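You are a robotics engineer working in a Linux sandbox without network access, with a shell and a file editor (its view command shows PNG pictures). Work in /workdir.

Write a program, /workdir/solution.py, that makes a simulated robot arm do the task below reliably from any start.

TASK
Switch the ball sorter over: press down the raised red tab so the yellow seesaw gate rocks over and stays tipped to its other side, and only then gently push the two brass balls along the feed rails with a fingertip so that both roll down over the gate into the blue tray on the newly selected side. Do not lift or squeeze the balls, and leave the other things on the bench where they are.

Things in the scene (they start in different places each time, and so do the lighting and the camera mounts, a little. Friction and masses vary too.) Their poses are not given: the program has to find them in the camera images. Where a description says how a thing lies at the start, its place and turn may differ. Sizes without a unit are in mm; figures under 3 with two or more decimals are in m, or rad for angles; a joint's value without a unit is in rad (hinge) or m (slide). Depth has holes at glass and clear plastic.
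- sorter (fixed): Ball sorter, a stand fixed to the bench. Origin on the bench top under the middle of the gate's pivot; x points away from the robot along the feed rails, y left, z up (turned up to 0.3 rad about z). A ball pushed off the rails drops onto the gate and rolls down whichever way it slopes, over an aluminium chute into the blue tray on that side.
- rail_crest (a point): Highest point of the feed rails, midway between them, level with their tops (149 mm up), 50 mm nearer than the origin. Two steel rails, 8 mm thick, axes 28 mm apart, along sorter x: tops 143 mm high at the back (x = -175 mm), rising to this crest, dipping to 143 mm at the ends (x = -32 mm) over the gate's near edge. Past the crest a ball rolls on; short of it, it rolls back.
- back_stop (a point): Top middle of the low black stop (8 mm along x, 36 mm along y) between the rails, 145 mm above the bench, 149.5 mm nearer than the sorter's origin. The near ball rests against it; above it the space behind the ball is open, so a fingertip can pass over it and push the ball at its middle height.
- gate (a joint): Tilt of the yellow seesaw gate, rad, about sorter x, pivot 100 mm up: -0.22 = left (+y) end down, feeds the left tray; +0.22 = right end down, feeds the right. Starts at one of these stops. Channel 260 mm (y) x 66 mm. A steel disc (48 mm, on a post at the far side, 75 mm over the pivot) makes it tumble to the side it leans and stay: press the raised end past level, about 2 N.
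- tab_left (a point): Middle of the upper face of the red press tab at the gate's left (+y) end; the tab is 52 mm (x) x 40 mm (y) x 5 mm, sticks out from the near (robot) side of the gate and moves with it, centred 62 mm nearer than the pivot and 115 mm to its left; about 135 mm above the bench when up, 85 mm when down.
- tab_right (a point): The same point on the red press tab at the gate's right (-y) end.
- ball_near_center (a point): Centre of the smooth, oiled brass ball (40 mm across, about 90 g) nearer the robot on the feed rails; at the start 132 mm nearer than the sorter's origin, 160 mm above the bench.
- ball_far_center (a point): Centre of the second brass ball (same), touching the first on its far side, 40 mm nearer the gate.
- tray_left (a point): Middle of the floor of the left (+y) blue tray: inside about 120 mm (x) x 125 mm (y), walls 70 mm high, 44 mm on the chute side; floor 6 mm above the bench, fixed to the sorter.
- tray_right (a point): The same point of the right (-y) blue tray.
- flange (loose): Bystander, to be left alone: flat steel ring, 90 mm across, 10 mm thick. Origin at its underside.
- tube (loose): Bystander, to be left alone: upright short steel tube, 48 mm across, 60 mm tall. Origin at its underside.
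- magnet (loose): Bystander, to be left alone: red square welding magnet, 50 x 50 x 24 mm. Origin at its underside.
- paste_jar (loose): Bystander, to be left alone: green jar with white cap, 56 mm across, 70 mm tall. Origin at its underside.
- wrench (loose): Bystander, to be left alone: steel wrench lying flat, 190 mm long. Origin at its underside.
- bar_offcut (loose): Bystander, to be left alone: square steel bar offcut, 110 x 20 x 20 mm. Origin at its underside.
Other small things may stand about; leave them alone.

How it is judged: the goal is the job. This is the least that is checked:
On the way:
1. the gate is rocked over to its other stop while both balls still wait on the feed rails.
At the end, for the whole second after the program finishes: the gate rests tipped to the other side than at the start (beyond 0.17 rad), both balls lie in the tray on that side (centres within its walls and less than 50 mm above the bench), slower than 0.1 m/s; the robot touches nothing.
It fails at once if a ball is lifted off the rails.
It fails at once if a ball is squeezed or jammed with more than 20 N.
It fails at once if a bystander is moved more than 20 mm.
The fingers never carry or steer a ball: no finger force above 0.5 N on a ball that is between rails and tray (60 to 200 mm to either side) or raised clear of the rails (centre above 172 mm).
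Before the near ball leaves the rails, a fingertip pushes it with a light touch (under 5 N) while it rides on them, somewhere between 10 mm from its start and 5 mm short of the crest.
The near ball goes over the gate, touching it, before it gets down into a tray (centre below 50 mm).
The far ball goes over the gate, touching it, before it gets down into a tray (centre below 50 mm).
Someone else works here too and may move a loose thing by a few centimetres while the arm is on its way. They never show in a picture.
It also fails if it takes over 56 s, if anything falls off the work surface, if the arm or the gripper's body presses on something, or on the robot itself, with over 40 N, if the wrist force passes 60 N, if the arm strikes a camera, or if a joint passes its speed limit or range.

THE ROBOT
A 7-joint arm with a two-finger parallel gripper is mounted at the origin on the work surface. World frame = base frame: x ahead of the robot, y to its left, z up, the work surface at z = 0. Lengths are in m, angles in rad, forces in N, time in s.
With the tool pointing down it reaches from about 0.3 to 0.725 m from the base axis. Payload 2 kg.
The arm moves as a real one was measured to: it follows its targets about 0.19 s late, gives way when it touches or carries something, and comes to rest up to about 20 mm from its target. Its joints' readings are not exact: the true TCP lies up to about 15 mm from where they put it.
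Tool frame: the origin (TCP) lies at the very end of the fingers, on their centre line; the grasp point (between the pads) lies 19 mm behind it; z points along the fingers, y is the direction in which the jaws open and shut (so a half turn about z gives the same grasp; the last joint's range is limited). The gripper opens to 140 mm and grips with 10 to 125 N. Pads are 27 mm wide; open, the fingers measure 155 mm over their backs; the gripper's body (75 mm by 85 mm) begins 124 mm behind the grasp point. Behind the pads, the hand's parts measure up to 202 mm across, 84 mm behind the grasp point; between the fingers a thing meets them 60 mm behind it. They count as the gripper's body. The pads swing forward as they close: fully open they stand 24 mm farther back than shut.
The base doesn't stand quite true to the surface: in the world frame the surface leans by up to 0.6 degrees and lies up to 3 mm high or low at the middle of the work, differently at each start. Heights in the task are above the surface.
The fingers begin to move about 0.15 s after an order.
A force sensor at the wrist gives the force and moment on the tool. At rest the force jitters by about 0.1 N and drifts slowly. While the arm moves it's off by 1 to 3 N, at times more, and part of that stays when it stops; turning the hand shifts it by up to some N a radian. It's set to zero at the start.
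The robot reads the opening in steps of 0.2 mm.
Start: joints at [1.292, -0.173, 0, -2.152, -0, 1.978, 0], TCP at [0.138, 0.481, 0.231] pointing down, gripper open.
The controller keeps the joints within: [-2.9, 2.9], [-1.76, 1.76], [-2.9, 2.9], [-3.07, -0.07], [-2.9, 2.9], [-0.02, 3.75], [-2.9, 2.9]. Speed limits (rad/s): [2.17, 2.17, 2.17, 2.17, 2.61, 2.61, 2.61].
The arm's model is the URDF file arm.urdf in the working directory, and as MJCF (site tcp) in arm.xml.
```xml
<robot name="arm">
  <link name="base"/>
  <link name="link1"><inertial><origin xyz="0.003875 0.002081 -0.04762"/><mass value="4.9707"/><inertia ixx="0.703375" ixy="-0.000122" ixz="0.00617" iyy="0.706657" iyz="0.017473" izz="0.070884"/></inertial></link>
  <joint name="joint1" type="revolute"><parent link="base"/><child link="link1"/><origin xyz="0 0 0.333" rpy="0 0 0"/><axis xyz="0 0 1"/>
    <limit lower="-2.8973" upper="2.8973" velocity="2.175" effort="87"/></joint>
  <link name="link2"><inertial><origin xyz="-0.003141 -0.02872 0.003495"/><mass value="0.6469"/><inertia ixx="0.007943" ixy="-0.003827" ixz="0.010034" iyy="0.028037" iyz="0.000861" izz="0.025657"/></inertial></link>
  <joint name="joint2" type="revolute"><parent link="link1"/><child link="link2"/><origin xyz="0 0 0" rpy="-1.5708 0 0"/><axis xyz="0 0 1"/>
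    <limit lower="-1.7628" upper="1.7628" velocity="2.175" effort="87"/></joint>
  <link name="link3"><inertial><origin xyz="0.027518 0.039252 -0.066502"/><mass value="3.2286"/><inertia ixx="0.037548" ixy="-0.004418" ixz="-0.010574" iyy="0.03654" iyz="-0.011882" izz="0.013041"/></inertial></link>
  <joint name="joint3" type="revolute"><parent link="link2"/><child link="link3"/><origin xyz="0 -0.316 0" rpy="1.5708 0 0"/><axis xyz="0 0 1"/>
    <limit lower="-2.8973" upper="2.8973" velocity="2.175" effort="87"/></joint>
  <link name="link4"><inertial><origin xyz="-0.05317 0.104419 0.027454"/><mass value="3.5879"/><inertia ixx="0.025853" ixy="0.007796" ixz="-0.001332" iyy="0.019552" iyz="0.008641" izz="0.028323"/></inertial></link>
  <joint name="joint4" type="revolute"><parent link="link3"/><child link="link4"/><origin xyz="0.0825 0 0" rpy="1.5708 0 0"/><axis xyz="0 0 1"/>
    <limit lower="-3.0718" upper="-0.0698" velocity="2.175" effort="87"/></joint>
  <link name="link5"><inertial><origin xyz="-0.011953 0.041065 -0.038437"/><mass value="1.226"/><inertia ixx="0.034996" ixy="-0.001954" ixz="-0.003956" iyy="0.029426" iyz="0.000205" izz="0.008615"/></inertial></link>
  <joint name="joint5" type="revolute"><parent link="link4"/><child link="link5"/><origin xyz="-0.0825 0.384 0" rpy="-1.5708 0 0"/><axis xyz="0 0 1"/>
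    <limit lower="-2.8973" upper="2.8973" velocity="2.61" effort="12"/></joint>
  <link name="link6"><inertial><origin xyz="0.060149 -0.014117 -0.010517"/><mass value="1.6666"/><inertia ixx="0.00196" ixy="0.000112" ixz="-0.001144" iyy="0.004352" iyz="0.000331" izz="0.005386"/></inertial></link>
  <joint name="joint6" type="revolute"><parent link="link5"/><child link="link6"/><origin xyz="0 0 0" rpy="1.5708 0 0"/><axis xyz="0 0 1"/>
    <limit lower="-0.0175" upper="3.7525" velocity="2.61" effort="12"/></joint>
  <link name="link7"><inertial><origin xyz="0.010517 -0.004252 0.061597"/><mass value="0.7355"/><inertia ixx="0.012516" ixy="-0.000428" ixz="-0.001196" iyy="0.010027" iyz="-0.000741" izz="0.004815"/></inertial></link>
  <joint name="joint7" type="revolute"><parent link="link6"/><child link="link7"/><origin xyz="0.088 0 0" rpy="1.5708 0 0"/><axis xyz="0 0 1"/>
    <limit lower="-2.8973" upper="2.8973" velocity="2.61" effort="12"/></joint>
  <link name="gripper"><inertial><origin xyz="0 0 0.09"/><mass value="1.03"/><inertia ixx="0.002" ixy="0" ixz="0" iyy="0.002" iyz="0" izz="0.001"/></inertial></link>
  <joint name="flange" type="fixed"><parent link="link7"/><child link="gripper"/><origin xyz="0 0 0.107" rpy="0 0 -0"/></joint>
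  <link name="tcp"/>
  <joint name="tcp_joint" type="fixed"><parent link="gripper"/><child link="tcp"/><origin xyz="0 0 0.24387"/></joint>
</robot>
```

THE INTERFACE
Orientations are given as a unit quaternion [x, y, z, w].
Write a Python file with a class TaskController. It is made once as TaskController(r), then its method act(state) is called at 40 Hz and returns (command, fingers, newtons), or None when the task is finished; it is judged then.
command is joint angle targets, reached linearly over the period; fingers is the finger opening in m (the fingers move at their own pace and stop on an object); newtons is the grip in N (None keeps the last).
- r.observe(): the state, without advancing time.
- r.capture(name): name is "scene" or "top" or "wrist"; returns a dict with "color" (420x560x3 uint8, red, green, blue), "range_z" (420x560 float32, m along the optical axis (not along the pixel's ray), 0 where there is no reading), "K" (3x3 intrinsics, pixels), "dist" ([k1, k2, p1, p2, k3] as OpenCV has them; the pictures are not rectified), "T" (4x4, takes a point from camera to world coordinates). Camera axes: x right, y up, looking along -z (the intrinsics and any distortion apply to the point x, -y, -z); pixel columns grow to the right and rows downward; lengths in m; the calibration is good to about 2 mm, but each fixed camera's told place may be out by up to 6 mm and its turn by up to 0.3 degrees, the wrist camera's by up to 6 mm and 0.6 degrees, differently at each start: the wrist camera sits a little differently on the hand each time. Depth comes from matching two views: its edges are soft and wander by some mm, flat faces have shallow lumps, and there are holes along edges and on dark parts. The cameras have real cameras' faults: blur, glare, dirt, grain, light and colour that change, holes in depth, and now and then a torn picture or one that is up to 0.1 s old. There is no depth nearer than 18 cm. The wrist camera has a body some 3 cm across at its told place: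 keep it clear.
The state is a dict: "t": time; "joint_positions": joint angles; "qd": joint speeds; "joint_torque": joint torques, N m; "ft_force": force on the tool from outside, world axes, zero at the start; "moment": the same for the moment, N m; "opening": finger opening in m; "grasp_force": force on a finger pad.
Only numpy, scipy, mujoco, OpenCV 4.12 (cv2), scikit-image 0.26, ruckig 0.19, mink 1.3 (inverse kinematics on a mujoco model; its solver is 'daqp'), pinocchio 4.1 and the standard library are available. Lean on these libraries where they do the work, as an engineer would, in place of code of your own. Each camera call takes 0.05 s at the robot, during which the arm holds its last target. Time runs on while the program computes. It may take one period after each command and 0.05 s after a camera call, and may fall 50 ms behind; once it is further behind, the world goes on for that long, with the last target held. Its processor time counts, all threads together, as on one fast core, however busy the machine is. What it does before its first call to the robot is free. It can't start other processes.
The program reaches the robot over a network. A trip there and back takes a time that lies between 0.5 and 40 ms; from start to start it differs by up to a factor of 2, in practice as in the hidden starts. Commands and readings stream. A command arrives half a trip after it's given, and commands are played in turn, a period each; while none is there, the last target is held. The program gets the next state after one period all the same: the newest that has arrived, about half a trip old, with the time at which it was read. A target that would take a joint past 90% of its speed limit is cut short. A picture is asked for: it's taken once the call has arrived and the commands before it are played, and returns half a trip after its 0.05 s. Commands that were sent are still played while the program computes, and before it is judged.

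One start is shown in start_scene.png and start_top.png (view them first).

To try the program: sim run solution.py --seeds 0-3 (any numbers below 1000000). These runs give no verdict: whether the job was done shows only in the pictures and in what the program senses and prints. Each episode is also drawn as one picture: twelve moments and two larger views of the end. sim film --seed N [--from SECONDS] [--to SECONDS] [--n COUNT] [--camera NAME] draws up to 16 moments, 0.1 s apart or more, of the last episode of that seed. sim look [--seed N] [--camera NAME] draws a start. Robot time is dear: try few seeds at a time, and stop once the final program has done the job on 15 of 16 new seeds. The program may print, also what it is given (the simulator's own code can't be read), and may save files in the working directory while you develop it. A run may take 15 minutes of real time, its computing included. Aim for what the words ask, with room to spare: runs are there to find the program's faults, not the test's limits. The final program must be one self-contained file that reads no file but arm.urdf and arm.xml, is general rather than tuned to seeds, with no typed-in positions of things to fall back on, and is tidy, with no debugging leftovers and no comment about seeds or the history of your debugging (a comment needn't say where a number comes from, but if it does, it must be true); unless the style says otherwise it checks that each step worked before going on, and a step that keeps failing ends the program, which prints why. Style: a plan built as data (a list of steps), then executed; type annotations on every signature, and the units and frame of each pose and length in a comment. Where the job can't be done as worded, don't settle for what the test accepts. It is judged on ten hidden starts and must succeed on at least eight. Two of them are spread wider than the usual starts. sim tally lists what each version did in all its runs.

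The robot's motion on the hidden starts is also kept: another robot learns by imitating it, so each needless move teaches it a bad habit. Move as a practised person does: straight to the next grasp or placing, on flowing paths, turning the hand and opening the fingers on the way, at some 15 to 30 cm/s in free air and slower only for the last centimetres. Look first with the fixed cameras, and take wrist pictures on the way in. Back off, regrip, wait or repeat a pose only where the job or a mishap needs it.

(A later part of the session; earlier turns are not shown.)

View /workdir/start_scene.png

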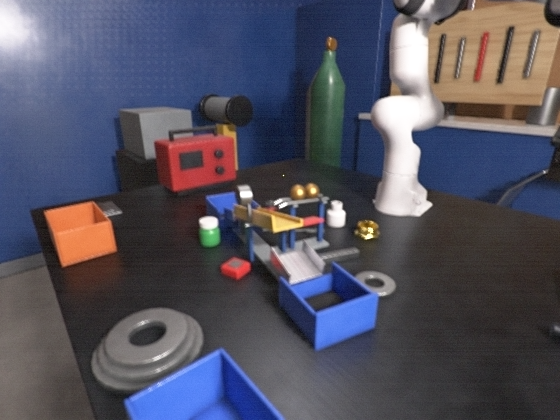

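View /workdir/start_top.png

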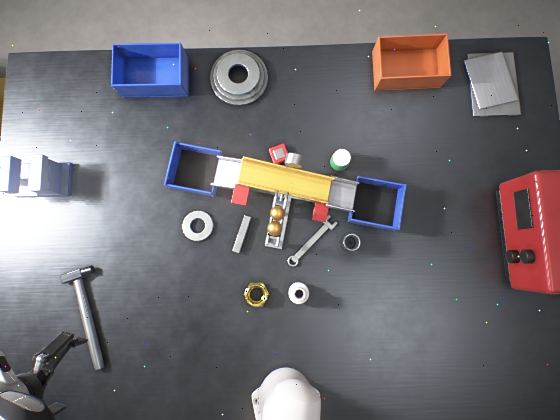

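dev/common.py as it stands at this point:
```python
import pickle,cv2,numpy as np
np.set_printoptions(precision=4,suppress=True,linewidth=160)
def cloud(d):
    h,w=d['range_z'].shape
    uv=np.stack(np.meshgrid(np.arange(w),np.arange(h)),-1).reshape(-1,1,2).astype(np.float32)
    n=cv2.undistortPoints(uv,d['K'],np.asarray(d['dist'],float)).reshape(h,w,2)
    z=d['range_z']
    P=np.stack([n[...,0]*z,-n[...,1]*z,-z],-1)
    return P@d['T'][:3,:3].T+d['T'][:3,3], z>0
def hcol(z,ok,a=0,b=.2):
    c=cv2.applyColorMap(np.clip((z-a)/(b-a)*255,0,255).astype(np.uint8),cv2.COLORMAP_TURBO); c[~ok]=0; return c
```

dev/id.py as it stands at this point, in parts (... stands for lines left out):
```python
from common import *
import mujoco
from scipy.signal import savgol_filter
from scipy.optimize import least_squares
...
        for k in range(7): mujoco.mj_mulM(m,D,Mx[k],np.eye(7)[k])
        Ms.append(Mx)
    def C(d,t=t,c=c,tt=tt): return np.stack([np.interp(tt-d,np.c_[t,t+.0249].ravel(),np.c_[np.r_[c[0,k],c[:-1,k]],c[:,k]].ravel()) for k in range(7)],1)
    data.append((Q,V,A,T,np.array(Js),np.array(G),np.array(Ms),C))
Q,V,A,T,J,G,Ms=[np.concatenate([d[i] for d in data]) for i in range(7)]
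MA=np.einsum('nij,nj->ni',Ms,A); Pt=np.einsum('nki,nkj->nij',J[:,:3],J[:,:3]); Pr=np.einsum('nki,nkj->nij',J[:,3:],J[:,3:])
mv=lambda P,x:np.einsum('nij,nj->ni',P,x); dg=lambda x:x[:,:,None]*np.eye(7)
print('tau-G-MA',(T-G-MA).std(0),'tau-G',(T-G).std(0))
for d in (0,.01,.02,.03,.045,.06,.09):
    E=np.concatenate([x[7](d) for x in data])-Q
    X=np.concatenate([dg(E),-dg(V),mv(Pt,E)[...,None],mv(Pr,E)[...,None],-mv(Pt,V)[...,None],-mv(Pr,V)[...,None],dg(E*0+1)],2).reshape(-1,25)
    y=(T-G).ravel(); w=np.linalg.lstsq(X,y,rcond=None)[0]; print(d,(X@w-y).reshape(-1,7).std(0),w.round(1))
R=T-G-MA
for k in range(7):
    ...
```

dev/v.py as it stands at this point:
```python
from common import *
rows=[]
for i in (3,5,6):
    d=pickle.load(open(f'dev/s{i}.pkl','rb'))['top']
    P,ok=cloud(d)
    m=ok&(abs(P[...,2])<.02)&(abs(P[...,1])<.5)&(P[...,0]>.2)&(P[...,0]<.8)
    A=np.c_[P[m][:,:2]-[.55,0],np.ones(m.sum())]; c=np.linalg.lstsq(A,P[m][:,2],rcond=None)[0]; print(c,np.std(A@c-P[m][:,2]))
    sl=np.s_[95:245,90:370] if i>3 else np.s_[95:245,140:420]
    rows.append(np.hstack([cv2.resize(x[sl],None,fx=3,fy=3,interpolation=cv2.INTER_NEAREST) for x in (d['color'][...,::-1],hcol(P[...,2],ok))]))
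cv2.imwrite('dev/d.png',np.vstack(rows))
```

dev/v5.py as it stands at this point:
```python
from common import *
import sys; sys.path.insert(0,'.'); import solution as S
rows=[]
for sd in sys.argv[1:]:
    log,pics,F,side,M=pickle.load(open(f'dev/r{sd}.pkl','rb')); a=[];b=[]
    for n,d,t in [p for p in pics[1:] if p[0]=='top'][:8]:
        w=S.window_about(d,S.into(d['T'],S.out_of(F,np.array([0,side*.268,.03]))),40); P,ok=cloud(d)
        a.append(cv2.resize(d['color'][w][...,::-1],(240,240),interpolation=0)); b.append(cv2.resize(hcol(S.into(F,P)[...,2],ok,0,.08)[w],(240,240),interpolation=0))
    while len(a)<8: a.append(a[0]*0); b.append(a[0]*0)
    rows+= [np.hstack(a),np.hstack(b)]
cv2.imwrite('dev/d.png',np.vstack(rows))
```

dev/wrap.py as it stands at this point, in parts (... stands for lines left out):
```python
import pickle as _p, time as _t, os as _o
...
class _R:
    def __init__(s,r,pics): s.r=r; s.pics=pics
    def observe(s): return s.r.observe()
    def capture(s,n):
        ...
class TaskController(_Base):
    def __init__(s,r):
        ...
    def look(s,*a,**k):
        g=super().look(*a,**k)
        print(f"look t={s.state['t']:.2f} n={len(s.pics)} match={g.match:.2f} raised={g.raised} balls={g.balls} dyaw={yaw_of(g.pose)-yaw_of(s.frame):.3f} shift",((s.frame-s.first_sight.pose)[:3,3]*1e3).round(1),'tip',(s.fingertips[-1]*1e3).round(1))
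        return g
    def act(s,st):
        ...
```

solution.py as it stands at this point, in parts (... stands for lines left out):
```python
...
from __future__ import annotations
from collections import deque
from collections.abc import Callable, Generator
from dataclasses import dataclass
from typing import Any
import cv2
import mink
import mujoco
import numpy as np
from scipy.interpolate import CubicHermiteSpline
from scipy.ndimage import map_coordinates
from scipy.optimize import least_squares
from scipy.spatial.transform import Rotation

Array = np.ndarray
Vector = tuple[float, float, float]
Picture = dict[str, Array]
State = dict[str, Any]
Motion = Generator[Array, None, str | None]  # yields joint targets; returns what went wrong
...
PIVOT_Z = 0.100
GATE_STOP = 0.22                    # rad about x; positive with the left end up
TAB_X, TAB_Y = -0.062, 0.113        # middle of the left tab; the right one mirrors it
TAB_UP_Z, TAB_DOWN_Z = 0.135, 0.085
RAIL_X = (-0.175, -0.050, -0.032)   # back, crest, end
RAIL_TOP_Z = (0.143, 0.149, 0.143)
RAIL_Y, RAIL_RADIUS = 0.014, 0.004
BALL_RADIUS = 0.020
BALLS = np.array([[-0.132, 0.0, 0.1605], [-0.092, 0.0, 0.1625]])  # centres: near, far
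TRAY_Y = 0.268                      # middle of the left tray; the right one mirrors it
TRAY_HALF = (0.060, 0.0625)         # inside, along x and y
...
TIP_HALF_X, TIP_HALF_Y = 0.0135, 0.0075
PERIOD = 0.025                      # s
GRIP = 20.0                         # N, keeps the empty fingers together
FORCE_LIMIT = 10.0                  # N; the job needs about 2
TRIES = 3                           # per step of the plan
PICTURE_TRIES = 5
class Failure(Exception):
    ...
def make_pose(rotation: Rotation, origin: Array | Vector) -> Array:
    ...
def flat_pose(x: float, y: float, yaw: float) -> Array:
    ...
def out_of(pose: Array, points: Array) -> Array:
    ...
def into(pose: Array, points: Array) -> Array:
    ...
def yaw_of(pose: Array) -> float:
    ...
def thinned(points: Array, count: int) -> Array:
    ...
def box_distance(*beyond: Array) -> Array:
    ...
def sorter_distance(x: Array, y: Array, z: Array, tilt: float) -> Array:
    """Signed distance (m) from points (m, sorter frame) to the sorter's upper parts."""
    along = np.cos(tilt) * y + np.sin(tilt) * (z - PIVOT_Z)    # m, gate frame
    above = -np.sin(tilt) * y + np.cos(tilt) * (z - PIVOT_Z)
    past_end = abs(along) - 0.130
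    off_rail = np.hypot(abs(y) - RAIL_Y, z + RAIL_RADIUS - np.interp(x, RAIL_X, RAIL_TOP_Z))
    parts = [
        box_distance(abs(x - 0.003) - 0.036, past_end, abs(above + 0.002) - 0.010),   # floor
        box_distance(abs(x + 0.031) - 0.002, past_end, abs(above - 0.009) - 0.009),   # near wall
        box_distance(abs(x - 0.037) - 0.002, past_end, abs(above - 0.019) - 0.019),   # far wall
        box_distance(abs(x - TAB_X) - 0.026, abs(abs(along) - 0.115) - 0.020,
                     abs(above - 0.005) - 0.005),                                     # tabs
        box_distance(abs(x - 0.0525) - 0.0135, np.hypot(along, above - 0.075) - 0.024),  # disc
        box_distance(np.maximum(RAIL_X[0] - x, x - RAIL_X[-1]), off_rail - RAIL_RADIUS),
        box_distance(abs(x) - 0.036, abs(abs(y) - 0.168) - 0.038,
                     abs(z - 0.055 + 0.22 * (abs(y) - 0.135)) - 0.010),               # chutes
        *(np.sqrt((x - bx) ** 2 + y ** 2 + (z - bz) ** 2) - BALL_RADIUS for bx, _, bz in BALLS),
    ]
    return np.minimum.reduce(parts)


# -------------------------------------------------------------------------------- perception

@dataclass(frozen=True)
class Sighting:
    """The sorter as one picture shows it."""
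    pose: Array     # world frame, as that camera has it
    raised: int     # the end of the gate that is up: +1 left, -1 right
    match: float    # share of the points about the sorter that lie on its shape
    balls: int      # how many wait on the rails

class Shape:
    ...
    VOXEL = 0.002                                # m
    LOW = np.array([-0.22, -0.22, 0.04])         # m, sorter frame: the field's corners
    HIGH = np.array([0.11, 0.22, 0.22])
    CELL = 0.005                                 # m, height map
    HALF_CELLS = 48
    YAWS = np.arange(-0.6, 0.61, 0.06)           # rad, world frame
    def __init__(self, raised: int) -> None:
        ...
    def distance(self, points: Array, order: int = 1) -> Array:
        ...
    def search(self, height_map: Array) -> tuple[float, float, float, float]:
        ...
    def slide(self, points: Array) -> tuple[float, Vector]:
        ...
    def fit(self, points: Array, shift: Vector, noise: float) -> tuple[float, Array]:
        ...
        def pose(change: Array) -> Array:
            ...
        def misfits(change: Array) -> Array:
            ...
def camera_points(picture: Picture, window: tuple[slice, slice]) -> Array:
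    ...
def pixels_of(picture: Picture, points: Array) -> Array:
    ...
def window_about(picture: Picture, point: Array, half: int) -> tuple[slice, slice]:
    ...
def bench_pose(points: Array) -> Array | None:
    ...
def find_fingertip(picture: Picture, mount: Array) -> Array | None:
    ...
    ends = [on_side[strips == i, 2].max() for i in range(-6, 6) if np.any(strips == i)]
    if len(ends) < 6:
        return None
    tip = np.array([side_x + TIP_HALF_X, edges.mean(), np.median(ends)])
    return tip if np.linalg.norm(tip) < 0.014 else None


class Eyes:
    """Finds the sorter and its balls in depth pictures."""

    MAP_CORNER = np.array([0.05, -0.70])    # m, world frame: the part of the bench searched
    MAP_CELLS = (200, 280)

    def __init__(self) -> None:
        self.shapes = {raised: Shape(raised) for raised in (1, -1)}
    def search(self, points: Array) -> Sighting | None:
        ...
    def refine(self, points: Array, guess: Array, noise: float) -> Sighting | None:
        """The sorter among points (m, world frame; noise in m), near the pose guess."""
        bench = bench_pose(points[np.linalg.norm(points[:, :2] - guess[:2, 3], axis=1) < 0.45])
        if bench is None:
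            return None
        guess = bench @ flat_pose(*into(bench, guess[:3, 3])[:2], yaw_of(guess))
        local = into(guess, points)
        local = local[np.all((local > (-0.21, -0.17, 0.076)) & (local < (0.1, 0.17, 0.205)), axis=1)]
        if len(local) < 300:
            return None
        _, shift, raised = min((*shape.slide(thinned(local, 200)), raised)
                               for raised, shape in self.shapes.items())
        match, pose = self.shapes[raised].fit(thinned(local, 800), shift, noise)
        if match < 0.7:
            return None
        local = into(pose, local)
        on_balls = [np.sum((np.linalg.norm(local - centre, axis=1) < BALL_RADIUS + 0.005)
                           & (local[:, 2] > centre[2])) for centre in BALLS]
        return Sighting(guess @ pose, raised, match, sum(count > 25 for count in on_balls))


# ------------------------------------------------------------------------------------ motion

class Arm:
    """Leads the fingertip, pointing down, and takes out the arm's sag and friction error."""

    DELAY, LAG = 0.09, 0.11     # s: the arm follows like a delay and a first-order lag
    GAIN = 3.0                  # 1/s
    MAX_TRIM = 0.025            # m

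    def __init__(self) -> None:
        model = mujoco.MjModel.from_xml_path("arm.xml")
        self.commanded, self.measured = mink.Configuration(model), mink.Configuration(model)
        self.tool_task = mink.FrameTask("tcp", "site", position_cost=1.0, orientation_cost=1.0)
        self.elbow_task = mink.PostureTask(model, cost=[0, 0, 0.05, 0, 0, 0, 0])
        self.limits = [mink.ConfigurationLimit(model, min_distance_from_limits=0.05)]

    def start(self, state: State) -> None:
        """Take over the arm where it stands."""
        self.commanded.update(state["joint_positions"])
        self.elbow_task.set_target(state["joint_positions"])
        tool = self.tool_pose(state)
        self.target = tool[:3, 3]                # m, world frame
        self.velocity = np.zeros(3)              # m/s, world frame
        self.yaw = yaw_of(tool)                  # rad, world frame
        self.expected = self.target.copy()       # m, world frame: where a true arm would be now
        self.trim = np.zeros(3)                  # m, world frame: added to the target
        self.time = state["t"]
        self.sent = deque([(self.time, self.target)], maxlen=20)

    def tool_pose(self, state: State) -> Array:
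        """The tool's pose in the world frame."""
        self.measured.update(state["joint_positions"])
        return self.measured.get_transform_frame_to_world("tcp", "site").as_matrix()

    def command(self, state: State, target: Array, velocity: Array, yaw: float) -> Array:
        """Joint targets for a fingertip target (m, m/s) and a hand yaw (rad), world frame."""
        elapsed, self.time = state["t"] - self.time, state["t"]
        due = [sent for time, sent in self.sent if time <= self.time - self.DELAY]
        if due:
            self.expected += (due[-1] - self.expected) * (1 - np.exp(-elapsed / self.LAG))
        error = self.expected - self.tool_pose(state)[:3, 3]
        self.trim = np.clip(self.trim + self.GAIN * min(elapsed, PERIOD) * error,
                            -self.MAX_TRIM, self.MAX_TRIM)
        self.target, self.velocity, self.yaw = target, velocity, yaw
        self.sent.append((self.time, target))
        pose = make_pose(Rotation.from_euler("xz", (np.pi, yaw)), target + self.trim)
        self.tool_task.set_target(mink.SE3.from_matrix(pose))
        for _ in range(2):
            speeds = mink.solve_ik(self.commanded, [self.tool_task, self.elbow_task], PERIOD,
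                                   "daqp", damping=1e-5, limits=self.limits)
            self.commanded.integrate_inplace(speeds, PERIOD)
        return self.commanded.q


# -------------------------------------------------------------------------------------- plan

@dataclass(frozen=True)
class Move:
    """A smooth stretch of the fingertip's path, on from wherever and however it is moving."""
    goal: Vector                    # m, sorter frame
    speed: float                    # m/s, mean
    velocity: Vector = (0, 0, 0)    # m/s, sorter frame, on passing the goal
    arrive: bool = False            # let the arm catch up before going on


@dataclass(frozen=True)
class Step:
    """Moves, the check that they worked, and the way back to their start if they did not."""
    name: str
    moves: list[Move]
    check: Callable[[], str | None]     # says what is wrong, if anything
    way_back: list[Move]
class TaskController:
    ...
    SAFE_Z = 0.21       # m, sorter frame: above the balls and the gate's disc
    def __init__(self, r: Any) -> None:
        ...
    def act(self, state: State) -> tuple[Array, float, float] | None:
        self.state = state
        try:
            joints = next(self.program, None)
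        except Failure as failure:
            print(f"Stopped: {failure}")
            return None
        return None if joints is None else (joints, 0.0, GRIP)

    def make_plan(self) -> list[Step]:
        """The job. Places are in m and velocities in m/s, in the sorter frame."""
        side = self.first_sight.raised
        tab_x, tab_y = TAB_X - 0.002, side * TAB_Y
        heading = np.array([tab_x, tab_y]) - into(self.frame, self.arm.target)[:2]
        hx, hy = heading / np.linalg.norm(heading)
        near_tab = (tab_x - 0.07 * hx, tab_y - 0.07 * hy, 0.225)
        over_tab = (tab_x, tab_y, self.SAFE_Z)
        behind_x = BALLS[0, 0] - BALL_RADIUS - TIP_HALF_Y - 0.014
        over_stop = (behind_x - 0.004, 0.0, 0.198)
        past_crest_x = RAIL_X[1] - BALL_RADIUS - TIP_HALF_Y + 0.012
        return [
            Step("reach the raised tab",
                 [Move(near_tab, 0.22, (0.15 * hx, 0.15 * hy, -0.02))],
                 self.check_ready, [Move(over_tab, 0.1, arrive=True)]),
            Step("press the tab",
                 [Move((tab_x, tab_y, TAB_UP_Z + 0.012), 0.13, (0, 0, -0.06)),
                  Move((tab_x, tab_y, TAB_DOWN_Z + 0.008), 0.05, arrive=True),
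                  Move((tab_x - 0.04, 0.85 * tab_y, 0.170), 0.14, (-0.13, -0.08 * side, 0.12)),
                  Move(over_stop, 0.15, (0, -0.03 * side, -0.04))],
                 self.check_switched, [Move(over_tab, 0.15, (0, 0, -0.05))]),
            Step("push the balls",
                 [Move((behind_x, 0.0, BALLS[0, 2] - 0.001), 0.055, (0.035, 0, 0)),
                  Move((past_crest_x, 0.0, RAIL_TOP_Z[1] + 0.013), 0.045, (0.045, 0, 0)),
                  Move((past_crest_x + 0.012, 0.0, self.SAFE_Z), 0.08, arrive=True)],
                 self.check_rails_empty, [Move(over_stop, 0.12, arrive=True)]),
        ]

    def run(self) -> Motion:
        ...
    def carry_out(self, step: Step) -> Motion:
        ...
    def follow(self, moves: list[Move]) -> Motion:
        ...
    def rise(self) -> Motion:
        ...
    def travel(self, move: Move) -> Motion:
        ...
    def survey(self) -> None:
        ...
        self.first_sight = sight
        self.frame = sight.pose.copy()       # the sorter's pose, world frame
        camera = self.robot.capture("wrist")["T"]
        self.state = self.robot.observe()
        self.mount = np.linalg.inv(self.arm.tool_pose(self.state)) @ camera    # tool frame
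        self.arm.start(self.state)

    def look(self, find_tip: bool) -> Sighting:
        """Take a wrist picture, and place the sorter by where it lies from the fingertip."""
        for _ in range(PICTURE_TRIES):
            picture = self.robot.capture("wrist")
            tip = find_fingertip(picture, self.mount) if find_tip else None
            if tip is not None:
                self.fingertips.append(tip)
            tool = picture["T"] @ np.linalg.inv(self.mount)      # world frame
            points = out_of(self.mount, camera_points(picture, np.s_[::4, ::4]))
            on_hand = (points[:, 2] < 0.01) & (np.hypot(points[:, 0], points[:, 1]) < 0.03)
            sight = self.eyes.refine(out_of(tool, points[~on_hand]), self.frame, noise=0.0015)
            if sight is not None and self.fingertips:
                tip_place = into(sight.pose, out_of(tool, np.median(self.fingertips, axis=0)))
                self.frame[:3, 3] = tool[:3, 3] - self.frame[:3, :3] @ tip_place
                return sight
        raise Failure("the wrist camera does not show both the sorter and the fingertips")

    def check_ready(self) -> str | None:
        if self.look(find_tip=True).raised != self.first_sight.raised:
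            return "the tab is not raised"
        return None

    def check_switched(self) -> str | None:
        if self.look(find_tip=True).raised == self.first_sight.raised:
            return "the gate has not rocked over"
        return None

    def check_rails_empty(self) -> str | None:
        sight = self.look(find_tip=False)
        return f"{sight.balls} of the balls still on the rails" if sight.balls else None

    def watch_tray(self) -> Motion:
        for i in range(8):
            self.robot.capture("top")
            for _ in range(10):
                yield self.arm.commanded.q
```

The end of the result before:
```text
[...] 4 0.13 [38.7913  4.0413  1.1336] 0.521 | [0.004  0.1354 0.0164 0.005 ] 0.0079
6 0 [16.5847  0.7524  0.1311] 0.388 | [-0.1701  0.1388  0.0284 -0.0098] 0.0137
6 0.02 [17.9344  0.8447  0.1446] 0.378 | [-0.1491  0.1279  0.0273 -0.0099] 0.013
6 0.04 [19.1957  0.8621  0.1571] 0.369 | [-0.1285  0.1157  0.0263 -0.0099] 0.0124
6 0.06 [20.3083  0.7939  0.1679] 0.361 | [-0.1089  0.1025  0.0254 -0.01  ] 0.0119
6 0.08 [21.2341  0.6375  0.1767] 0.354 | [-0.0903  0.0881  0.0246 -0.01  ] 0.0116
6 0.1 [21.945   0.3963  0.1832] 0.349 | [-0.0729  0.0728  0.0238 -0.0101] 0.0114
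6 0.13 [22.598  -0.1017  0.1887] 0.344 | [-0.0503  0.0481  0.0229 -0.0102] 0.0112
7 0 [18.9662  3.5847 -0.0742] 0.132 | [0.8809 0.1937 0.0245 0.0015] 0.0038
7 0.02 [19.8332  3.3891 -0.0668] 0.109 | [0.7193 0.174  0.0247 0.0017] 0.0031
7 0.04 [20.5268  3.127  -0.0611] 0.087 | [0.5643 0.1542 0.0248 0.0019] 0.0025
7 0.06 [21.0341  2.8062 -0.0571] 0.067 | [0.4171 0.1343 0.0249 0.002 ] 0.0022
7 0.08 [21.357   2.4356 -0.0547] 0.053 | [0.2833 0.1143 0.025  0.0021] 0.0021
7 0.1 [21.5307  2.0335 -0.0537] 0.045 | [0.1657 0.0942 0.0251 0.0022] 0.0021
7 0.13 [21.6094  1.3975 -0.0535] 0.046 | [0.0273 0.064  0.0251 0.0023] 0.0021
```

```bash
cd /workdir; cat > dev/id3.py <<'E'
exec(open('dev/id.py').read().split("print('tau-G-MA")[0])
from scipy.signal import lfilter
def filt(c,tau):
    if tau==0: return c
    a=np.exp(-.025/tau); return lfilter([1-a],[1,-a],c-c[0],axis=0)+c[0]
J_=[0,1,2,3,5,6]
for d,tau in [(d,t) for t in (0,.04,.08,.12) for d in (0.02,.05,.08,.11,.14)]:
    E=np.concatenate([filt(x[7](d),tau) for x in data])-Q
    X=np.concatenate([dg(E)[...,J_],-dg(V)[...,[0,1,3,5,6]],mv(Pt,E)[...,None],mv(Pr,E)[...,None],-mv(Pt,V)[...,None],-mv(Pr,V)[...,None],dg(E*0+1)[...,J_]],2)[:,J_]
    X=X.reshape(-1,X.shape[2]); y=(T-G)[:,J_].ravel(); w=np.linalg.lstsq(X,y,rcond=None)[0]; print(d,tau,(X@w-y).std().round(3),w.round(1).tolist())
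E
python dev/id3.py
```

```text
0.02 0 0.284 [40.3, 48.2, 67.2, 11.2, 30.0, 27.2, 8.1, 9.6, 3.0, 5.4, 4.6, 163.5, -10.6, 21.7, -1.6, 0.1, -0.8, -0.2, 0.8, 0.2, -0.1]
0.05 0 0.257 [40.8, 55.6, 71.9, 13.9, 33.1, 28.7, 7.0, 10.0, 3.9, 5.6, 4.0, 191.2, -11.0, 21.3, -1.3, 0.1, -0.6, -0.2, 0.7, 0.3, -0.1]
0.08 0 0.272 [36.7, 62.2, 77.2, 16.5, 35.6, 30.0, 5.3, 9.9, 4.4, 5.3, 3.3, 212.9, -11.7, 18.6, -1.0, 0.0, -0.5, -0.3, 0.6, 0.3, -0.1]
0.11 0 0.322 [29.7, 66.1, 82.1, 18.2, 37.2, 30.9, 3.5, 8.9, 4.5, 4.5, 2.5, 223.8, -12.5, 13.6, -0.7, -0.1, -0.4, -0.4, 0.6, 0.3, -0.1]
0.14 0 0.383 [23.6, 66.1, 85.4, 18.6, 37.8, 31.4, 2.2, 7.0, 4.1, 3.4, 1.6, 223.8, -13.1, 7.1, -0.3, -0.2, -0.4, -0.4, 0.6, 0.3, -0.1]
0.02 0.04 0.262 [40.9, 54.6, 70.9, 13.5, 32.7, 28.5, 7.1, 9.8, 3.7, 5.5, 4.0, 186.9, -10.9, 20.8, -1.3, 0.1, -0.7, -0.2, 0.7, 0.3, -0.1]
0.05 0.04 0.266 [37.9, 61.3, 76.0, 16.1, 35.3, 29.7, 5.5, 9.8, 4.3, 5.2, 3.4, 210.3, -11.5, 18.4, -1.0, 0.1, -0.5, -0.3, 0.6, 0.3, -0.1]
0.08 0.04 0.307 [32.1, 65.8, 80.8, 18.0, 37.0, 30.7, 3.8, 8.9, 4.5, 4.5, 2.5, 224.1, -12.2, 13.8, -0.7, -0.0, -0.4, -0.4, 0.6, 0.3, -0.1]
0.11 0.04 0.365 [26.2, 66.6, 84.2, 18.7, 37.7, 31.2, 2.4, 7.1, 4.1, 3.5, 1.7, 226.9, -12.7, 7.5, -0.2, -0.1, -0.4, -0.4, 0.6, 0.3, -0.1]
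0.14 0.04 0.42 [22.6, 63.9, 85.7, 18.1, 37.5, 31.3, 1.4, 4.9, 3.4, 2.2, 0.7, 222.0, -12.9, 0.8, 0.2, -0.2, -0.5, -0.5, 0.6, 0.3, -0.1]
0.02 0.08 0.263 [38.7, 61.1, 74.7, 16.2, 35.2, 29.6, 5.2, 9.1, 4.1, 4.8, 3.0, 208.4, -11.3, 16.2, -0.9, 0.1, -0.5, -0.3, 0.6, 0.3, -0.1]
0.05 0.08 0.294 [34.4, 65.6, 78.9, 18.1, 36.8, 30.4, 3.6, 8.2, 4.3, 4.2, 2.2, 223.9, -11.9, 11.7, -0.5, -0.0, -0.4, -0.3, 0.6, 0.3, -0.1]
0.08 0.08 0.343 [29.7, 67.1, 82.0, 18.9, 37.6, 31.0, 2.3, 6.5, 4.0, 3.2, 1.3, 229.7, -12.3, 5.7, -0.1, -0.1, -0.4, -0.4, 0.6, 0.3, -0.1]
0.11 0.08 0.394 [26.5, 65.5, 83.6, 18.7, 37.5, 31.2, 1.3, 4.4, 3.4, 2.0, 0.4, 227.5, -12.6, -1.0, 0.4, -0.1, -0.4, -0.4, 0.6, 0.3, -0.1]
0.14 0.08 0.434 [25.4, 62.1, 83.5, 17.9, 36.9, 31.1, 0.5, 2.2, 2.7, 0.7, -0.5, 221.7, -12.5, -7.5, 0.9, -0.2, -0.5, -0.4, 0.6, 0.3, -0.1]
0.02 0.12 0.273 [37.3, 64.9, 75.6, 18.1, 36.5, 30.1, 3.5, 7.4, 4.0, 3.7, 1.9, 217.8, -11.7, 9.2, -0.3, 0.0, -0.4, -0.3, 0.6, 0.3, -0.1]
0.05 0.12 0.31 [34.0, 67.6, 78.5, 19.5, 37.5, 30.7, 2.2, 5.9, 3.8, 2.8, 1.0, 226.6, -12.2, 3.5, 0.2, -0.0, -0.4, -0.4, 0.6, 0.3, -0.1]
0.08 0.12 0.354 [31.2, 67.7, 80.1, 20.0, 37.7, 31.1, 1.1, 4.0, 3.4, 1.7, 0.1, 227.5, -12.5, -2.9, 0.6, -0.1, -0.4, -0.4, 0.6, 0.3, -0.1]
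0.11 0.12 0.393 [29.7, 65.9, 80.4, 20.0, 37.4, 31.2, 0.2, 1.9, 2.7, 0.5, -0.8, 223.0, -12.7, -9.3, 1.1, -0.1, -0.4, -0.4, 0.6, 0.3, -0.1]
0.14 0.12 0.423 [29.5, 63.3, 79.6, 19.7, 36.8, 31.2, -0.7, -0.1, 2.0, -0.7, -1.8, 215.5, -12.8, -15.3, 1.6, -0.1, -0.5, -0.4, 0.6, 0.3, -0.1]
```

```bash
cd /workdir; cat > dev/id4.py <<'E'
exec(open('dev/id.py').read().split("print('tau-G-MA")[0])
import sys
J_=[0,1,3,5,6]
# params: Kq7 Dq7 F7 b7 Kt Kr Dt Dr delay tau
p0=np.r_[40,30,50,25,35,25,10, 4,6,5,5,3,2,1, 1,1.1,1,1,.8,.76,.54, 0,0,0,0,0,0,0, 400,10,37,2,.06,.03]
sc=np.r_[[10]*7,[2]*7,[.3]*7,[.5]*7,200,5,15,1,.03,.03]
def unpack(P): return P[:,:7],P[:,7:14],P[:,14:21],P[:,21:28],*P[:,28:].T
def step(q,v,c,M,J,P,h):
    Kq,Dq,F,b,Kt,Kr,Dt,Dr,_,_=unpack(P); Pt=J[:3].T@J[:3]; Pr=J[3:].T@J[3:]
    K=dg(Kq)+Kt[:,None,None]*Pt+Kr[:,None,None]*Pr; Dm=dg(Dq)+Dt[:,None,None]*Pt+Dr[:,None,None]*Pr
    rhs=v@M+h*(mv(K,c-q)+b); vn=v
    for _ in range(3): vn=np.linalg.solve(M+h*(Dm+dg(F/np.maximum(abs(vn),2e-3))),rhs[...,None])[...,0]
    return q+h*vn,vn
def simall(P):
    out=[]
    for Q,V,A,T,J,G,Ms,C in data:
        ds=np.arange(-.025,.2,.0125); Cs=np.stack([C(d) for d in ds]); q=np.tile(Q[0],(len(P),1)); v=q*0; cf=np.tile(Cs[0,0],(len(P),1)); o=[]
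        for i in range(len(Q)):
            e=q-Q[i]; o.append(np.c_[e@J[i,:3].T,e*.15])
            for sub in (.0125,.025):
                u=(P[:,-2]-sub+.025)/.0125; k=np.floor(u).astype(int); f=(u-k)[:,None]; c=Cs[k,i]*(1-f)+Cs[k+1,i]*f
                cf=cf+(c-cf)*(.0125/(.0125+P[:,-1:])); q,v=step(q,v,cf,Ms[i],J[i],P,.0125)
        out.append(np.stack(o,1))
    return np.concatenate(out,1)
if __name__=='__main__':
    lo=np.r_[[0]*21,[-9]*7,0,0,0,0,0.001,0]; p=p0.copy()
    for it in range(14):
        P=np.vstack([p,p+np.diag(sc*.05)]); R=simall(P); r=R[0].ravel(); Jm=(R[1:].reshape(len(p),-1)-r).T/.05
        lam=.003**2; H=Jm.T@Jm+lam*np.eye(len(p)); g=Jm.T@r+lam*(p-p0)/sc
        c=np.array([np.maximum(p-a*sc*np.linalg.solve(H+mu*np.eye(len(p)),g),lo) for a in (1,.5) for mu in (0,1e-4,1e-3,1e-2)]+[p]); c[:,-2]=np.minimum(c[:,-2],.17)
        p=c[(simall(c)**2).sum((1,2)).argmin()]
    print((R[0].std(0)*1e3).round(2)); [print(x.round(3)) for x in unpack(p[None])]; np.save('dev/par.npy',p)
E
time OMP_NUM_THREADS=1 python dev/id4.py
```

```text
[1.54 1.03 1.19 0.4  0.48 0.4  0.79 0.16 0.4  0.38]
[[70.207 69.89  87.409 16.217 51.262 60.18  26.827]]
[[7.218 9.489 4.677 5.317 2.834 4.42  2.107]]
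[[1.534 1.243 0.991 0.865 1.51  1.745 0.708]]
[[ 0.733  1.98  -1.025 -0.89   0.22   0.44  -0.055]]
[265.626]
[0.]
[12.351]
[0.882]
[0.028]
[0.092]

real	0m48.357s
user	0m47.940s
sys	0m0.257s
```

```bash
cd /workdir; python - <<'E'
s=open('solution.py').read()
a=s.index('class Arm:'); b=s.index('# -------------------------------------------------------------------------------------- plan')
s=s[:a]+'''class Arm:
    """Leads the fingertip, pointing down, and takes out the arm's sag and friction error."""

    DELAY, LAG = 0.15, 0.05     # s: the arm follows like a delay and a first-order lag
    GAIN = 2.0                  # 1/s, of the trim on the fingertip's error
    PULL = 0.0
    MAX_TRIM = 0.025            # m
    DRAG = np.array([0.011, 0.012, 0.0, 0.016, 0.0, 0.022, 0.024])  # rad that friction holds back
    CREEP = 0.03                # rad/s: slower joints get only part of that

    def __init__(self) -> None:
        model = mujoco.MjModel.from_xml_path("arm.xml")
        self.planned, self.measured = mink.Configuration(model), mink.Configuration(model)
        self.tool_task = mink.FrameTask("tcp", "site", position_cost=1.0, orientation_cost=1.0)
        self.elbow_task = mink.PostureTask(model, cost=[0, 0, 1, 0, 0, 0, 0])
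        self.limits = [mink.ConfigurationLimit(model, min_distance_from_limits=0.05)]

    def start(self, state: State) -> None:
        """Take over the arm where it stands."""
        self.planned.update(state["joint_positions"])
        self.elbow_task.set_target(state["joint_positions"])
        tool = self.tool_pose(state)
        self.target = tool[:3, 3]                # m, world frame
        self.velocity = np.zeros(3)              # m/s, world frame
        self.yaw = yaw_of(tool)                  # rad, world frame
        self.expected = self.target.copy()       # m, world frame: where a true arm would be now
        self.trim = np.zeros(3)                  # m, world frame: added to the target
        self.lead = np.zeros(7)                  # rad: added to the joint targets
        self.time = state["t"]
        self.sent = deque([(self.time, self.target)], maxlen=20)

    def tool_pose(self, state: State) -> Array:
        """The tool's pose in the world frame."""
        self.measured.update(state["joint_positions"])
        return self.measured.get_transform_frame_to_world("tcp", "site").as_matrix()

    def command(self, state: State, target: Array, velocity: Array, yaw: float) -> Array:
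        """Joint targets for a fingertip target (m, m/s) and a hand yaw (rad), world frame."""
        elapsed, self.time = state["t"] - self.time, state["t"]
        due = [sent for time, sent in self.sent if time <= self.time - self.DELAY + PERIOD / 2]
        if due:
            self.expected += (due[-1] - self.expected) * (1 - np.exp(-elapsed / self.LAG))
        error = self.expected - self.tool_pose(state)[:3, 3]
        self.trim = np.clip(self.trim + self.GAIN * min(elapsed, PERIOD) * error,
                            -self.MAX_TRIM, self.MAX_TRIM)
        before = self.planned.q
        pose = make_pose(Rotation.from_euler("xz", (np.pi, yaw)), target)
        self.tool_task.set_target(mink.SE3.from_matrix(pose))
        for _ in range(2):
            speeds = mink.solve_ik(self.planned, [self.tool_task, self.elbow_task], PERIOD,
                                   "daqp", damping=1e-5, limits=self.limits)
            self.planned.integrate_inplace(speeds, PERIOD)
        speeds = (self.planned.q - before) / PERIOD
        self.lead += (self.DRAG * np.sign(speeds) - self.lead) * np.minimum(abs(speeds) / self.CREEP, 1) * 0.5
        J = self.planned.get_frame_jacobian("tcp", "site")
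        fix = np.zeros(7); k = [0, 1, 3, 4, 5, 6]
        fix[k] = np.linalg.solve(J[:, k], np.r_[pose[:3, :3].T @ (self.trim + self.PULL * error), 0, 0, 0])
        acc = (velocity - self.velocity) / PERIOD
        self.target, self.velocity, self.yaw = target, velocity, yaw
        self.sent.append((self.time, target))
        return self.planned.q + self.lead + fix


'''+s[b:]
s=s.replace("yield self.arm.commanded.q","yield self.arm.planned.q")
open('solution.py','w').write(s)
E
cat > dev/mock.py <<'E'
import sys; sys.path.insert(0,'.')
import numpy as np, mujoco, solution as S
np.set_printoptions(precision=1,suppress=True,linewidth=160)
S.Eyes=lambda:None
m=mujoco.MjModel.from_xml_path('arm.xml'); D=mujoco.MjData(m); par=np.load('dev/par.npy')
class C(S.TaskController):
    def survey(s):
        s.first_sight=S.Sighting(s.F,s.side,1,2); s.frame=s.F.copy(); s.arm.start(s.state)
    def look(s,*a,**k): s.hold=3; s.n+=1; return S.Sighting(s.F,s.side*(1 if s.n==1 else -1),1,0 if s.n>2 else 2)
    def watch_tray(s): yield from ()
    def check_delivered(s): return None
def run(F,side,fs=1.,dl=0):
    p=par.copy(); p[14:21]*=fs; Kq,Dq,Fr,b=p[:28].reshape(4,7); Kt,Kr,Dt,Dr,d,tau=p[28:]; d+=dl
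    c=C(None); c.F=F; c.side=side; c.n=0; c.hold=0
    q=np.array([1.292,-.166,0,-2.152,0,1.978,0]); v=q*0; cf=q.copy(); hist=[q.copy()]*12; t=0; log=[]; h=.0125
    while True:
        if c.hold: c.hold-=1; cmd=hist[-1]; 
        else:
            o=c.act(dict(t=t,joint_positions=q.copy(),ft_force=np.zeros(3)))
            if o is None: break
            if c.hold: pend=o[0]; cmd=hist[-1]
            else: cmd=o[0]
        hist+=[(hist[-1]+cmd)/2,cmd]
        D.qpos[:]=q; mujoco.mj_forward(m,D); J=np.zeros((6,7)); mujoco.mj_jacSite(m,D,J[:3],J[3:],0); M=np.zeros((7,7))
        for k in range(7): mujoco.mj_mulM(m,D,M[k],np.eye(7)[k])
        log.append(np.r_[t,S.into(F,c.arm.target),S.into(F,D.site_xpos[0]),c.n])
        Pt=J[:3].T@J[:3]; Pr=J[3:].T@J[3:]; K=np.diag(Kq)+Kt*Pt; Dm=np.diag(Dq)+Dt*Pt+Dr*Pr
        for sub in (-2,-1):
            cf=cf+(hist[sub-int(round(d/h))]-cf)*h/(h+tau); rhs=M@v+h*(K@(cf-q)+b)
            vn=v
            for _ in range(3): vn=np.linalg.solve(M+h*(Dm+np.diag(Fr/np.maximum(abs(vn),2e-3))),rhs)
            v=vn; q=q+h*v
        t+=.025
    return np.array(log)
cases=[(S.flat_pose(.61,-.03,-.3),1,1,0),(S.flat_pose(.586,.04,.28),-1,1,0),(S.flat_pose(.53,.15,0),1,.7,.0125),(S.flat_pose(.69,-.14,.1),-1,1.3,0)]
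def score():
    out=[]
    for cs in cases:
        L=run(*cs); x=L[:,4:7]*1e3; r=L[:,1:4]*1e3; dev=np.linalg.norm(x[:,None]-r[None],axis=2).min(1); p=(L[:,7]==2); lo=p&(x[:,2]<175); pr=(L[:,7]==1)&(x[:,2]<140)&(r[:,2]<140)
        out.append([dev[L[:,7]>=1].max(),np.sqrt((dev**2).mean()),x[p,2].min(),abs(x[lo,1]).max(),x[p,0].min(),x[:,2].min(),abs(x[pr,:2]-[-64,113*cs[1]]).max(),L[-1,0]])
    return np.array(out)
if __name__=='__main__':
    D0=S.Arm.DRAG.copy()
    for dl,lag,g,pull,dr in [(.1,.11,3,0,0),(.15,.05,2,0,0),(.15,.05,2,0,1),(.15,.05,1,0,1),(.125,.05,2,0,1),(.175,.05,2,0,1),(.15,.05,2,.5,1),(.15,.05,2,1,1),(.15,.05,2,.5,.7),(.15,.05,3,1,.8)]:
        S.Arm.DELAY,S.Arm.LAG,S.Arm.GAIN,S.Arm.PULL,S.Arm.DRAG=dl,lag,g,pull,D0*dr; o=score()
        print((dl,lag,g,pull,dr),'max',o.max(0),'min',o.min(0)[[2,4,5]])
E
OMP_NUM_THREADS=1 python dev/mock.py
```

```text
(0.1, 0.11, 3, 0, 0) max [  19.9    7.7  150.5   11.5 -187.8   90.3    8.2   11. ] min [ 148.5 -189.5   86. ]
(0.15, 0.05, 2, 0, 0) max [  19.6    8.1  151.6   11.1 -190.2   91.2    8.4   11.5] min [ 150.  -191.9   88.6]
(0.15, 0.05, 2, 0, 1) max [  19.6    8.2  157.1   11.6 -182.7   91.6    9.8   11.4] min [ 155.2 -191.7   90.1]
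(0.15, 0.05, 1, 0, 1) max [  18.6    8.2  157.8   11.4 -181.2   89.3   10.    11.4] min [ 156.1 -187.6   88. ]
(0.125, 0.05, 2, 0, 1) max [  22.2    9.2  155.4   14.  -183.3   92.3   10.7   11.4] min [ 155.  -193.1   88.8]
(0.175, 0.05, 2, 0, 1) max [  16.7    7.3  157.7    9.1 -182.2   92.1    8.9   11.4] min [ 155.3 -190.4   91.6]
(0.15, 0.05, 2, 0.5, 1) max [  16.3    6.1  157.4    7.8 -182.9   92.7    9.    11.5] min [ 156.7 -185.9   88.4]
(0.15, 0.05, 2, 1, 1) max [  15.6    5.5  158.     4.9 -180.3   94.7    9.8   11.3] min [ 156.5 -183.9   89.8]
(0.15, 0.05, 2, 0.5, 0.7) max [  13.1    5.4  158.5    7.1 -182.8   92.6    5.5   11.4] min [ 157.1 -186.2   89.3]
(0.15, 0.05, 3, 1, 0.8) max [  15.8    5.4  157.5    4.9 -180.7   90.9    8.3   11.3] min [ 155.8 -186.6   88.4]
```

```bash
cd /workdir; cat > dev/tune.py <<'E'
from mock import *
from multiprocessing import Pool
import itertools
D0=S.Arm.DRAG.copy()
def f(a):
    S.Arm.DELAY,S.Arm.LAG,S.Arm.GAIN,S.Arm.PULL,dr,S.Arm.CREEP=a; S.Arm.DRAG=D0*dr; o=score(); return o.mean(0)[[0,1,3,6]].sum()+2*(159.5-o[:,2].min()),a,o.max(0),o.min(0)[[2,4,5]]
with Pool(4) as p: R=p.map(f,list(itertools.product((.125,.15,.175),(.05,.08),(1.5,2.5),(.4,.7),(.6,.8),(.03,.1))))
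for r in sorted(R,key=lambda r:r[0])[:14]: print(*r)
E
OMP_NUM_THREADS=1 python dev/tune.py
```

```text
23.346856069298866 (0.175, 0.08, 1.5, 0.4, 0.6, 0.1) [  11.     4.4  159.7    3.7 -181.1   94.7    5.2   11. ] [ 157.9 -184.7   93.8]
23.601362088407434 (0.175, 0.08, 1.5, 0.4, 0.6, 0.03) [  11.4    4.7  158.9    3.7 -181.3   95.3    6.2   11.4] [ 158.4 -184.9   94.3]
24.36159393102746 (0.175, 0.08, 1.5, 0.7, 0.6, 0.1) [  10.5    4.1  160.2    3.5 -180.6   96.     5.5   11.4] [ 157.7 -183.4   94.3]
24.619907139199206 (0.175, 0.08, 2.5, 0.4, 0.6, 0.1) [   9.8    4.1  159.3    3.7 -181.8   94.9    5.5   11. ] [ 157.6 -185.5   93.2]
24.708056597379315 (0.175, 0.08, 2.5, 0.4, 0.6, 0.03) [   9.4    4.3  158.8    3.8 -182.1   95.2    5.7   11.4] [ 157.8 -185.7   92.9]
25.015097006634157 (0.15, 0.08, 1.5, 0.4, 0.6, 0.03) [  12.5    4.9  158.9    5.5 -181.9   94.     4.8   11.4] [ 158.  -185.4   92.4]
25.060126965004898 (0.175, 0.08, 1.5, 0.7, 0.6, 0.03) [  10.6    4.3  159.4    3.2 -180.9   96.8    6.4   11.4] [ 157.9 -184.2   94.3]
25.51926982551258 (0.15, 0.08, 1.5, 0.4, 0.6, 0.1) [  12.5    4.7  159.7    5.5 -181.7   93.4    4.4   11.4] [ 157.5 -185.    92.4]
25.677165311499227 (0.15, 0.08, 1.5, 0.7, 0.6, 0.03) [  12.1    4.4  159.3    3.5 -181.3   95.8    5.4   11.4] [ 157.9 -184.7   93.1]
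25.718011124809905 (0.175, 0.05, 1.5, 0.4, 0.6, 0.03) [  12.8    5.1  158.9    5.9 -182.    93.5    4.7   11.4] [ 157.9 -185.6   91.8]
26.089365514875546 (0.15, 0.08, 1.5, 0.7, 0.6, 0.1) [  12.1    4.3  160.1    4.  -181.    95.     4.6   11.4] [ 157.3 -183.9   93.2]
26.12937726786361 (0.175, 0.05, 1.5, 0.4, 0.6, 0.1) [  12.7    4.9  159.5    6.  -181.8   93.     4.5   11.4] [ 157.4 -185.1   91.9]
26.145231762897073 (0.175, 0.08, 2.5, 0.7, 0.6, 0.1) [  11.1    3.9  159.9    4.  -181.2   96.6    5.1   11.4] [ 157.2 -184.5   93.1]
26.38572071012448 (0.175, 0.05, 1.5, 0.7, 0.6, 0.03) [  12.5    4.6  159.3    3.9 -181.5   95.5    5.3   11.4] [ 157.7 -184.8   92.4]
```

```bash
cd /workdir; python - <<'E'
s=open('solution.py').read()
def rep(a,b):
    global s
    assert s.count(a)==1,a
    s=s.replace(a,b)
def between(a,b,new):
    global s
    i=s.index(a); j=s.index(b,i) if b else len(s); s=s[:i]+new+s[j:]
between('    DELAY, LAG = 0.15','    def __init__','''    DELAY, LAG = 0.175, 0.08    # s: the arm follows like a delay and a first-order lag
    GAIN_P, GAIN_I = 0.4, 2.0   # 1 and 1/s, on the fingertip's error
    MAX_TRIM = 0.025            # m
    DRAG = np.array([0.007, 0.007, 0, 0.010, 0, 0.013, 0.014])  # rad of lead against friction
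    DRAG_TURN = 0.005           # rad that a joint turns while its lead builds up
    TRIMMED = [0, 1, 3, 4, 5, 6]    # the third joint stays put, which keeps the elbow up

''')
between('        self.trim = np.clip(','\n\n# -------------------------------------------------------------------------------------- plan','''        self.trim = np.clip(self.trim + self.GAIN_I * min(elapsed, PERIOD) * error,
                            -self.MAX_TRIM, self.MAX_TRIM)
        self.target, self.velocity, self.yaw = target, velocity, yaw
        self.sent.append((self.time, target))

        pose = make_pose(Rotation.from_euler("xz", (np.pi, yaw)), target)    # world frame
        self.tool_task.set_target(mink.SE3.from_matrix(pose))
        before = self.planned.q
        for _ in range(2):
            speeds = mink.solve_ik(self.planned, [self.tool_task, self.elbow_task], PERIOD,
                                   "daqp", damping=1e-5, limits=self.limits)
            self.planned.integrate_inplace(speeds, PERIOD)
        turn = self.planned.q - before
        self.lead += ((self.DRAG * np.sign(turn) - self.lead)
                      * np.minimum(abs(turn) / self.DRAG_TURN, 0.5))

        nudge = pose[:3, :3].T @ (self.trim + self.GAIN_P * error)           # m, tool frame
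        jacobian = self.planned.get_frame_jacobian("tcp", "site")[:, self.TRIMMED]
        joints = self.planned.q + self.lead
        joints[self.TRIMMED] += np.linalg.lstsq(jacobian, [*nudge, 0, 0, 0], rcond=0.02)[0]
        return joints
''')
rep('''    match: float    # share of the points about the sorter that lie on its shape
    balls: int      # how many wait on the rails
''','''    loaded: bool    # whether there is a ball on the rails
''')
between('        if match < 0.7:','\n\n# ------------------------------------------------------------------------------------ motion','''        if match < 0.7 or abs(yaw_of(pose)) > 0.12:
            return None
        x, y, z = into(pose, local).T
        on_balls = (x < RAIL_X[1]) & (abs(y) < BALL_RADIUS) & (abs(z - 0.176) < 0.011)
        return Sighting(guess @ pose, raised, bool(on_balls.sum() > 30))
''')
rep('''class Eyes:
    """Finds the sorter and its balls in depth pictures."""''','''def find_balls(picture: Picture, tray: Array) -> list[Array]:
    """Places (m, tray frame) of up to two balls in the tray that has this pose (world frame)."""
    red, _, blue = np.moveaxis(cv2.medianBlur(picture["color"], 3).astype(np.int16), -1, 0)
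    brass = (red > 60) & (red - blue > 0.12 * red + 10)
    brass_only = {**picture, "range_z": np.where(brass, picture["range_z"], 0)}
    window = window_about(picture, into(picture["T"], tray[:3, 3]), 80)
    points = into(tray, out_of(picture["T"], camera_points(brass_only, window)))
    points = points[np.all(abs(points[:, :2]) < TRAY_HALF, axis=1) & (abs(points[:, 2] - 0.035) < 0.025)]
    points = thinned(points, 400)
    balls: list[Array] = []
    while len(balls) < 2 and len(points):
        together = cdist(points, points) < BALL_RADIUS
        members = together[together.sum(axis=1).argmax()]
        if members.sum() < 20:
            break
        balls.append(points[members].mean(axis=0))
        points = points[np.linalg.norm(points - balls[-1], axis=1) > 1.5 * BALL_RADIUS]
    return balls


class Eyes:
    """Finds the sorter in depth pictures."""''')
rep("from scipy.spatial.transform","from scipy.spatial.distance import cdist\nfrom scipy.spatial.transform")
rep("near_tab = (tab_x - 0.07 * hx, tab_y - 0.07 * hy, 0.225)","near_tab = (tab_x - 0.05 * hx, tab_y - 0.05 * hy, 0.222)")
rep("(0.15 * hx, 0.15 * hy, -0.02)","(0.13 * hx, 0.13 * hy, -0.03)")
between('    def look(self',None,'''    def look(self, find_tip: bool) -> Sighting:
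        """Take a wrist picture, and place the sorter by where it lies from the fingertip."""
        for _ in range(PICTURE_TRIES):
            picture = self.robot.capture("wrist")
            if find_tip and (seen := find_fingertip(picture, self.mount)) is not None:
                self.fingertips.append(seen)
            tool = picture["T"] @ np.linalg.inv(self.mount)      # world frame
            points = out_of(self.mount, camera_points(picture, np.s_[::4, ::4]))
            on_hand = (points[:, 2] < 0.01) & (np.hypot(points[:, 0], points[:, 1]) < 0.03)
            sight = self.eyes.refine(out_of(tool, points[~on_hand]), self.frame, noise=0.0015)
            if sight is not None:
                tip = np.median(self.fingertips or [np.zeros(3)], axis=0)    # m, tool frame
                tip_place = into(sight.pose, out_of(tool, tip))              # m, sorter frame
                self.frame[:3, 3] = tool[:3, 3] - self.frame[:3, :3] @ tip_place
                return sight
        raise Failure("the wrist camera does not show the sorter")

    def check_ready(self) -> str | None:
        if self.look(find_tip=True).raised != self.first_sight.raised:
            return "the tab is not raised"
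        return None

    def check_switched(self) -> str | None:
        if self.look(find_tip=True).raised == self.first_sight.raised:
            return "the gate has not rocked over"
        return None

    def check_rails_empty(self) -> str | None:
        sight = self.look(find_tip=False)
        if sight.raised == self.first_sight.raised:
            raise Failure("the gate has rocked back")
        return "a ball is still on the rails" if sight.loaded else None

    def watch_tray(self) -> Motion:
        """Keep still until a fixed camera shows both balls at rest in the tray."""
        tray = self.first_sight.pose @ flat_pose(0, self.first_sight.raised * TRAY_Y, 0)  # world
        earlier: dict[str, list[Array]] = {}     # m, tray frame
        for _ in range(8):
            for camera in ("top", "scene"):
                balls, before = find_balls(self.robot.capture(camera), tray), earlier.get(camera, [])
                if len(balls) == len(before) == 2 and cdist(balls, before).min(axis=1).max() < 0.01:
                    print("Done: the gate is switched and both balls rest in the tray.")
                    return None
                earlier[camera] = balls
            for _ in range(8):
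                yield self.joints
        raise Failure("the rails are empty, but the cameras do not show both balls at rest in the tray")
''')
between("        try:\n            joints = next",'    def make_plan','''        try:
            self.joints = next(self.program)
        except StopIteration:
            return None
        except Failure as failure:
            print(f"Stopped: {failure}.")
            return None
        return self.joints, 0.0, GRIP

''')
open('solution.py','w').write(s)
E
sed -i 's/match={g.match:.2f} //; s/balls={g.balls}/loaded={g.loaded}/; s/(s.fingertips\[-1\]\*1e3).round(1)/(np.array(s.fingertips[-1:])*1e3).round(1),len(s.fingertips)/' dev/wrap.py
sed -i 's/S.Sighting(s.F,s.side,1,2)/S.Sighting(s.F,s.side,True)/; s/,1,0 if s.n>2 else 2)/,s.n<3)/' dev/mock.py
cat > dev/t2.py <<'E'
import sys,glob; sys.path.insert(0,'.')
from common import *
import solution as S
E=S.Eyes()
ds=[pickle.load(open(f'dev/s{i}.pkl','rb'))['top'] for i in range(8)]
for d in ds:
    p=S.out_of(d['T'],S.camera_points(d,np.s_[:,:])); level=S.into(S.bench_pose(p),p)
    cells = np.round((level[:, :2] - E.MAP_CORNER) / .005).astype(int); keep = np.all((cells >= 0) & (cells < E.MAP_CELLS), axis=1) & (level[:, 2] < 0.22)
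    H = np.zeros(E.MAP_CELLS, np.float32); np.maximum.at(H, tuple(cells[keep].T), level[keep, 2].astype(np.float32)); o=[]
    for meth,sg in ((cv2.TM_SQDIFF,1),(cv2.TM_CCOEFF_NORMED,-1)):
        R=np.min([sg*cv2.matchTemplate(H,t,meth) for s in E.shapes.values() for t in s.templates],0); a,b=np.unravel_index(R.argmin(),R.shape); best=R.min(); R[max(a-10,0):a+11,b-10:b+11]=99; o+=[a,b,best,R.min()]
    print(np.array(o),float((E.shapes[1].templates[10]**2).sum()))
for sd in (0,1):
    log,pics,F,side,M=pickle.load(open(f'dev/r{sd}.pkl','rb'))
    for n,d,t in pics[-3:]: print(S.find_balls(d,F@S.flat_pose(0,side*.268,0)))
E
python dev/t2.py; cd dev; cd ..; python -c "
import sys; sys.path.insert(0,'dev')
from mock import *
print(score())"
```

```text
[65.     86.      5.0911 13.4574 65.     86.     -0.8544 -0.59  ] 17.62047576904297
[60.     99.      4.9495 13.7981 60.     99.     -0.8619 -0.5851] 17.62047576904297
[54.     64.      5.0773 13.3416 54.     64.     -0.8609 -0.6034] 17.62047576904297
[72.     89.      4.9881 12.6403 72.     89.     -0.8587 -0.6177] 17.62047576904297
[76.     79.      5.3242 13.1434 76.     79.     -0.8501 -0.6023] 17.62047576904297
[ 59.     115.       4.8213  13.1654  59.     115.      -0.8637  -0.5998] 17.62047576904297
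[59.     98.      4.592  13.1278 59.     98.     -0.8729 -0.6069] 17.62047576904297
[ 66.     114.       5.0307  13.5863  66.     114.      -0.8605  -0.5921] 17.62047576904297
[array([ 0.0103, -0.0401,  0.0392]), array([-0.0306, -0.0286,  0.0328])]
[array([ 0.0095, -0.0413,  0.0386]), array([-0.0329, -0.0295,  0.0361])]
[array([ 0.0113, -0.041 ,  0.0399]), array([-0.0286, -0.0296,  0.0325])]
[array([0.015 , 0.0375, 0.0412]), array([-0.0392,  0.0397,  0.0405])]
[array([0.0156, 0.0384, 0.0409]), array([-0.0388,  0.0392,  0.0409])]
[array([0.0184, 0.0373, 0.0411]), array([-0.0389,  0.038 ,  0.0404])]
[[   8.4    3.9  159.1    3.  -182.8   95.1    5.3   10. ]
 [   8.     3.6  159.     3.  -181.9   94.9    3.7   10.4]
 [   8.7    3.5  159.8    3.1 -181.4   94.5    4.5    8.7]
 [  10.2    4.3  157.8    4.  -185.1   92.9    5.4   11. ]]
```

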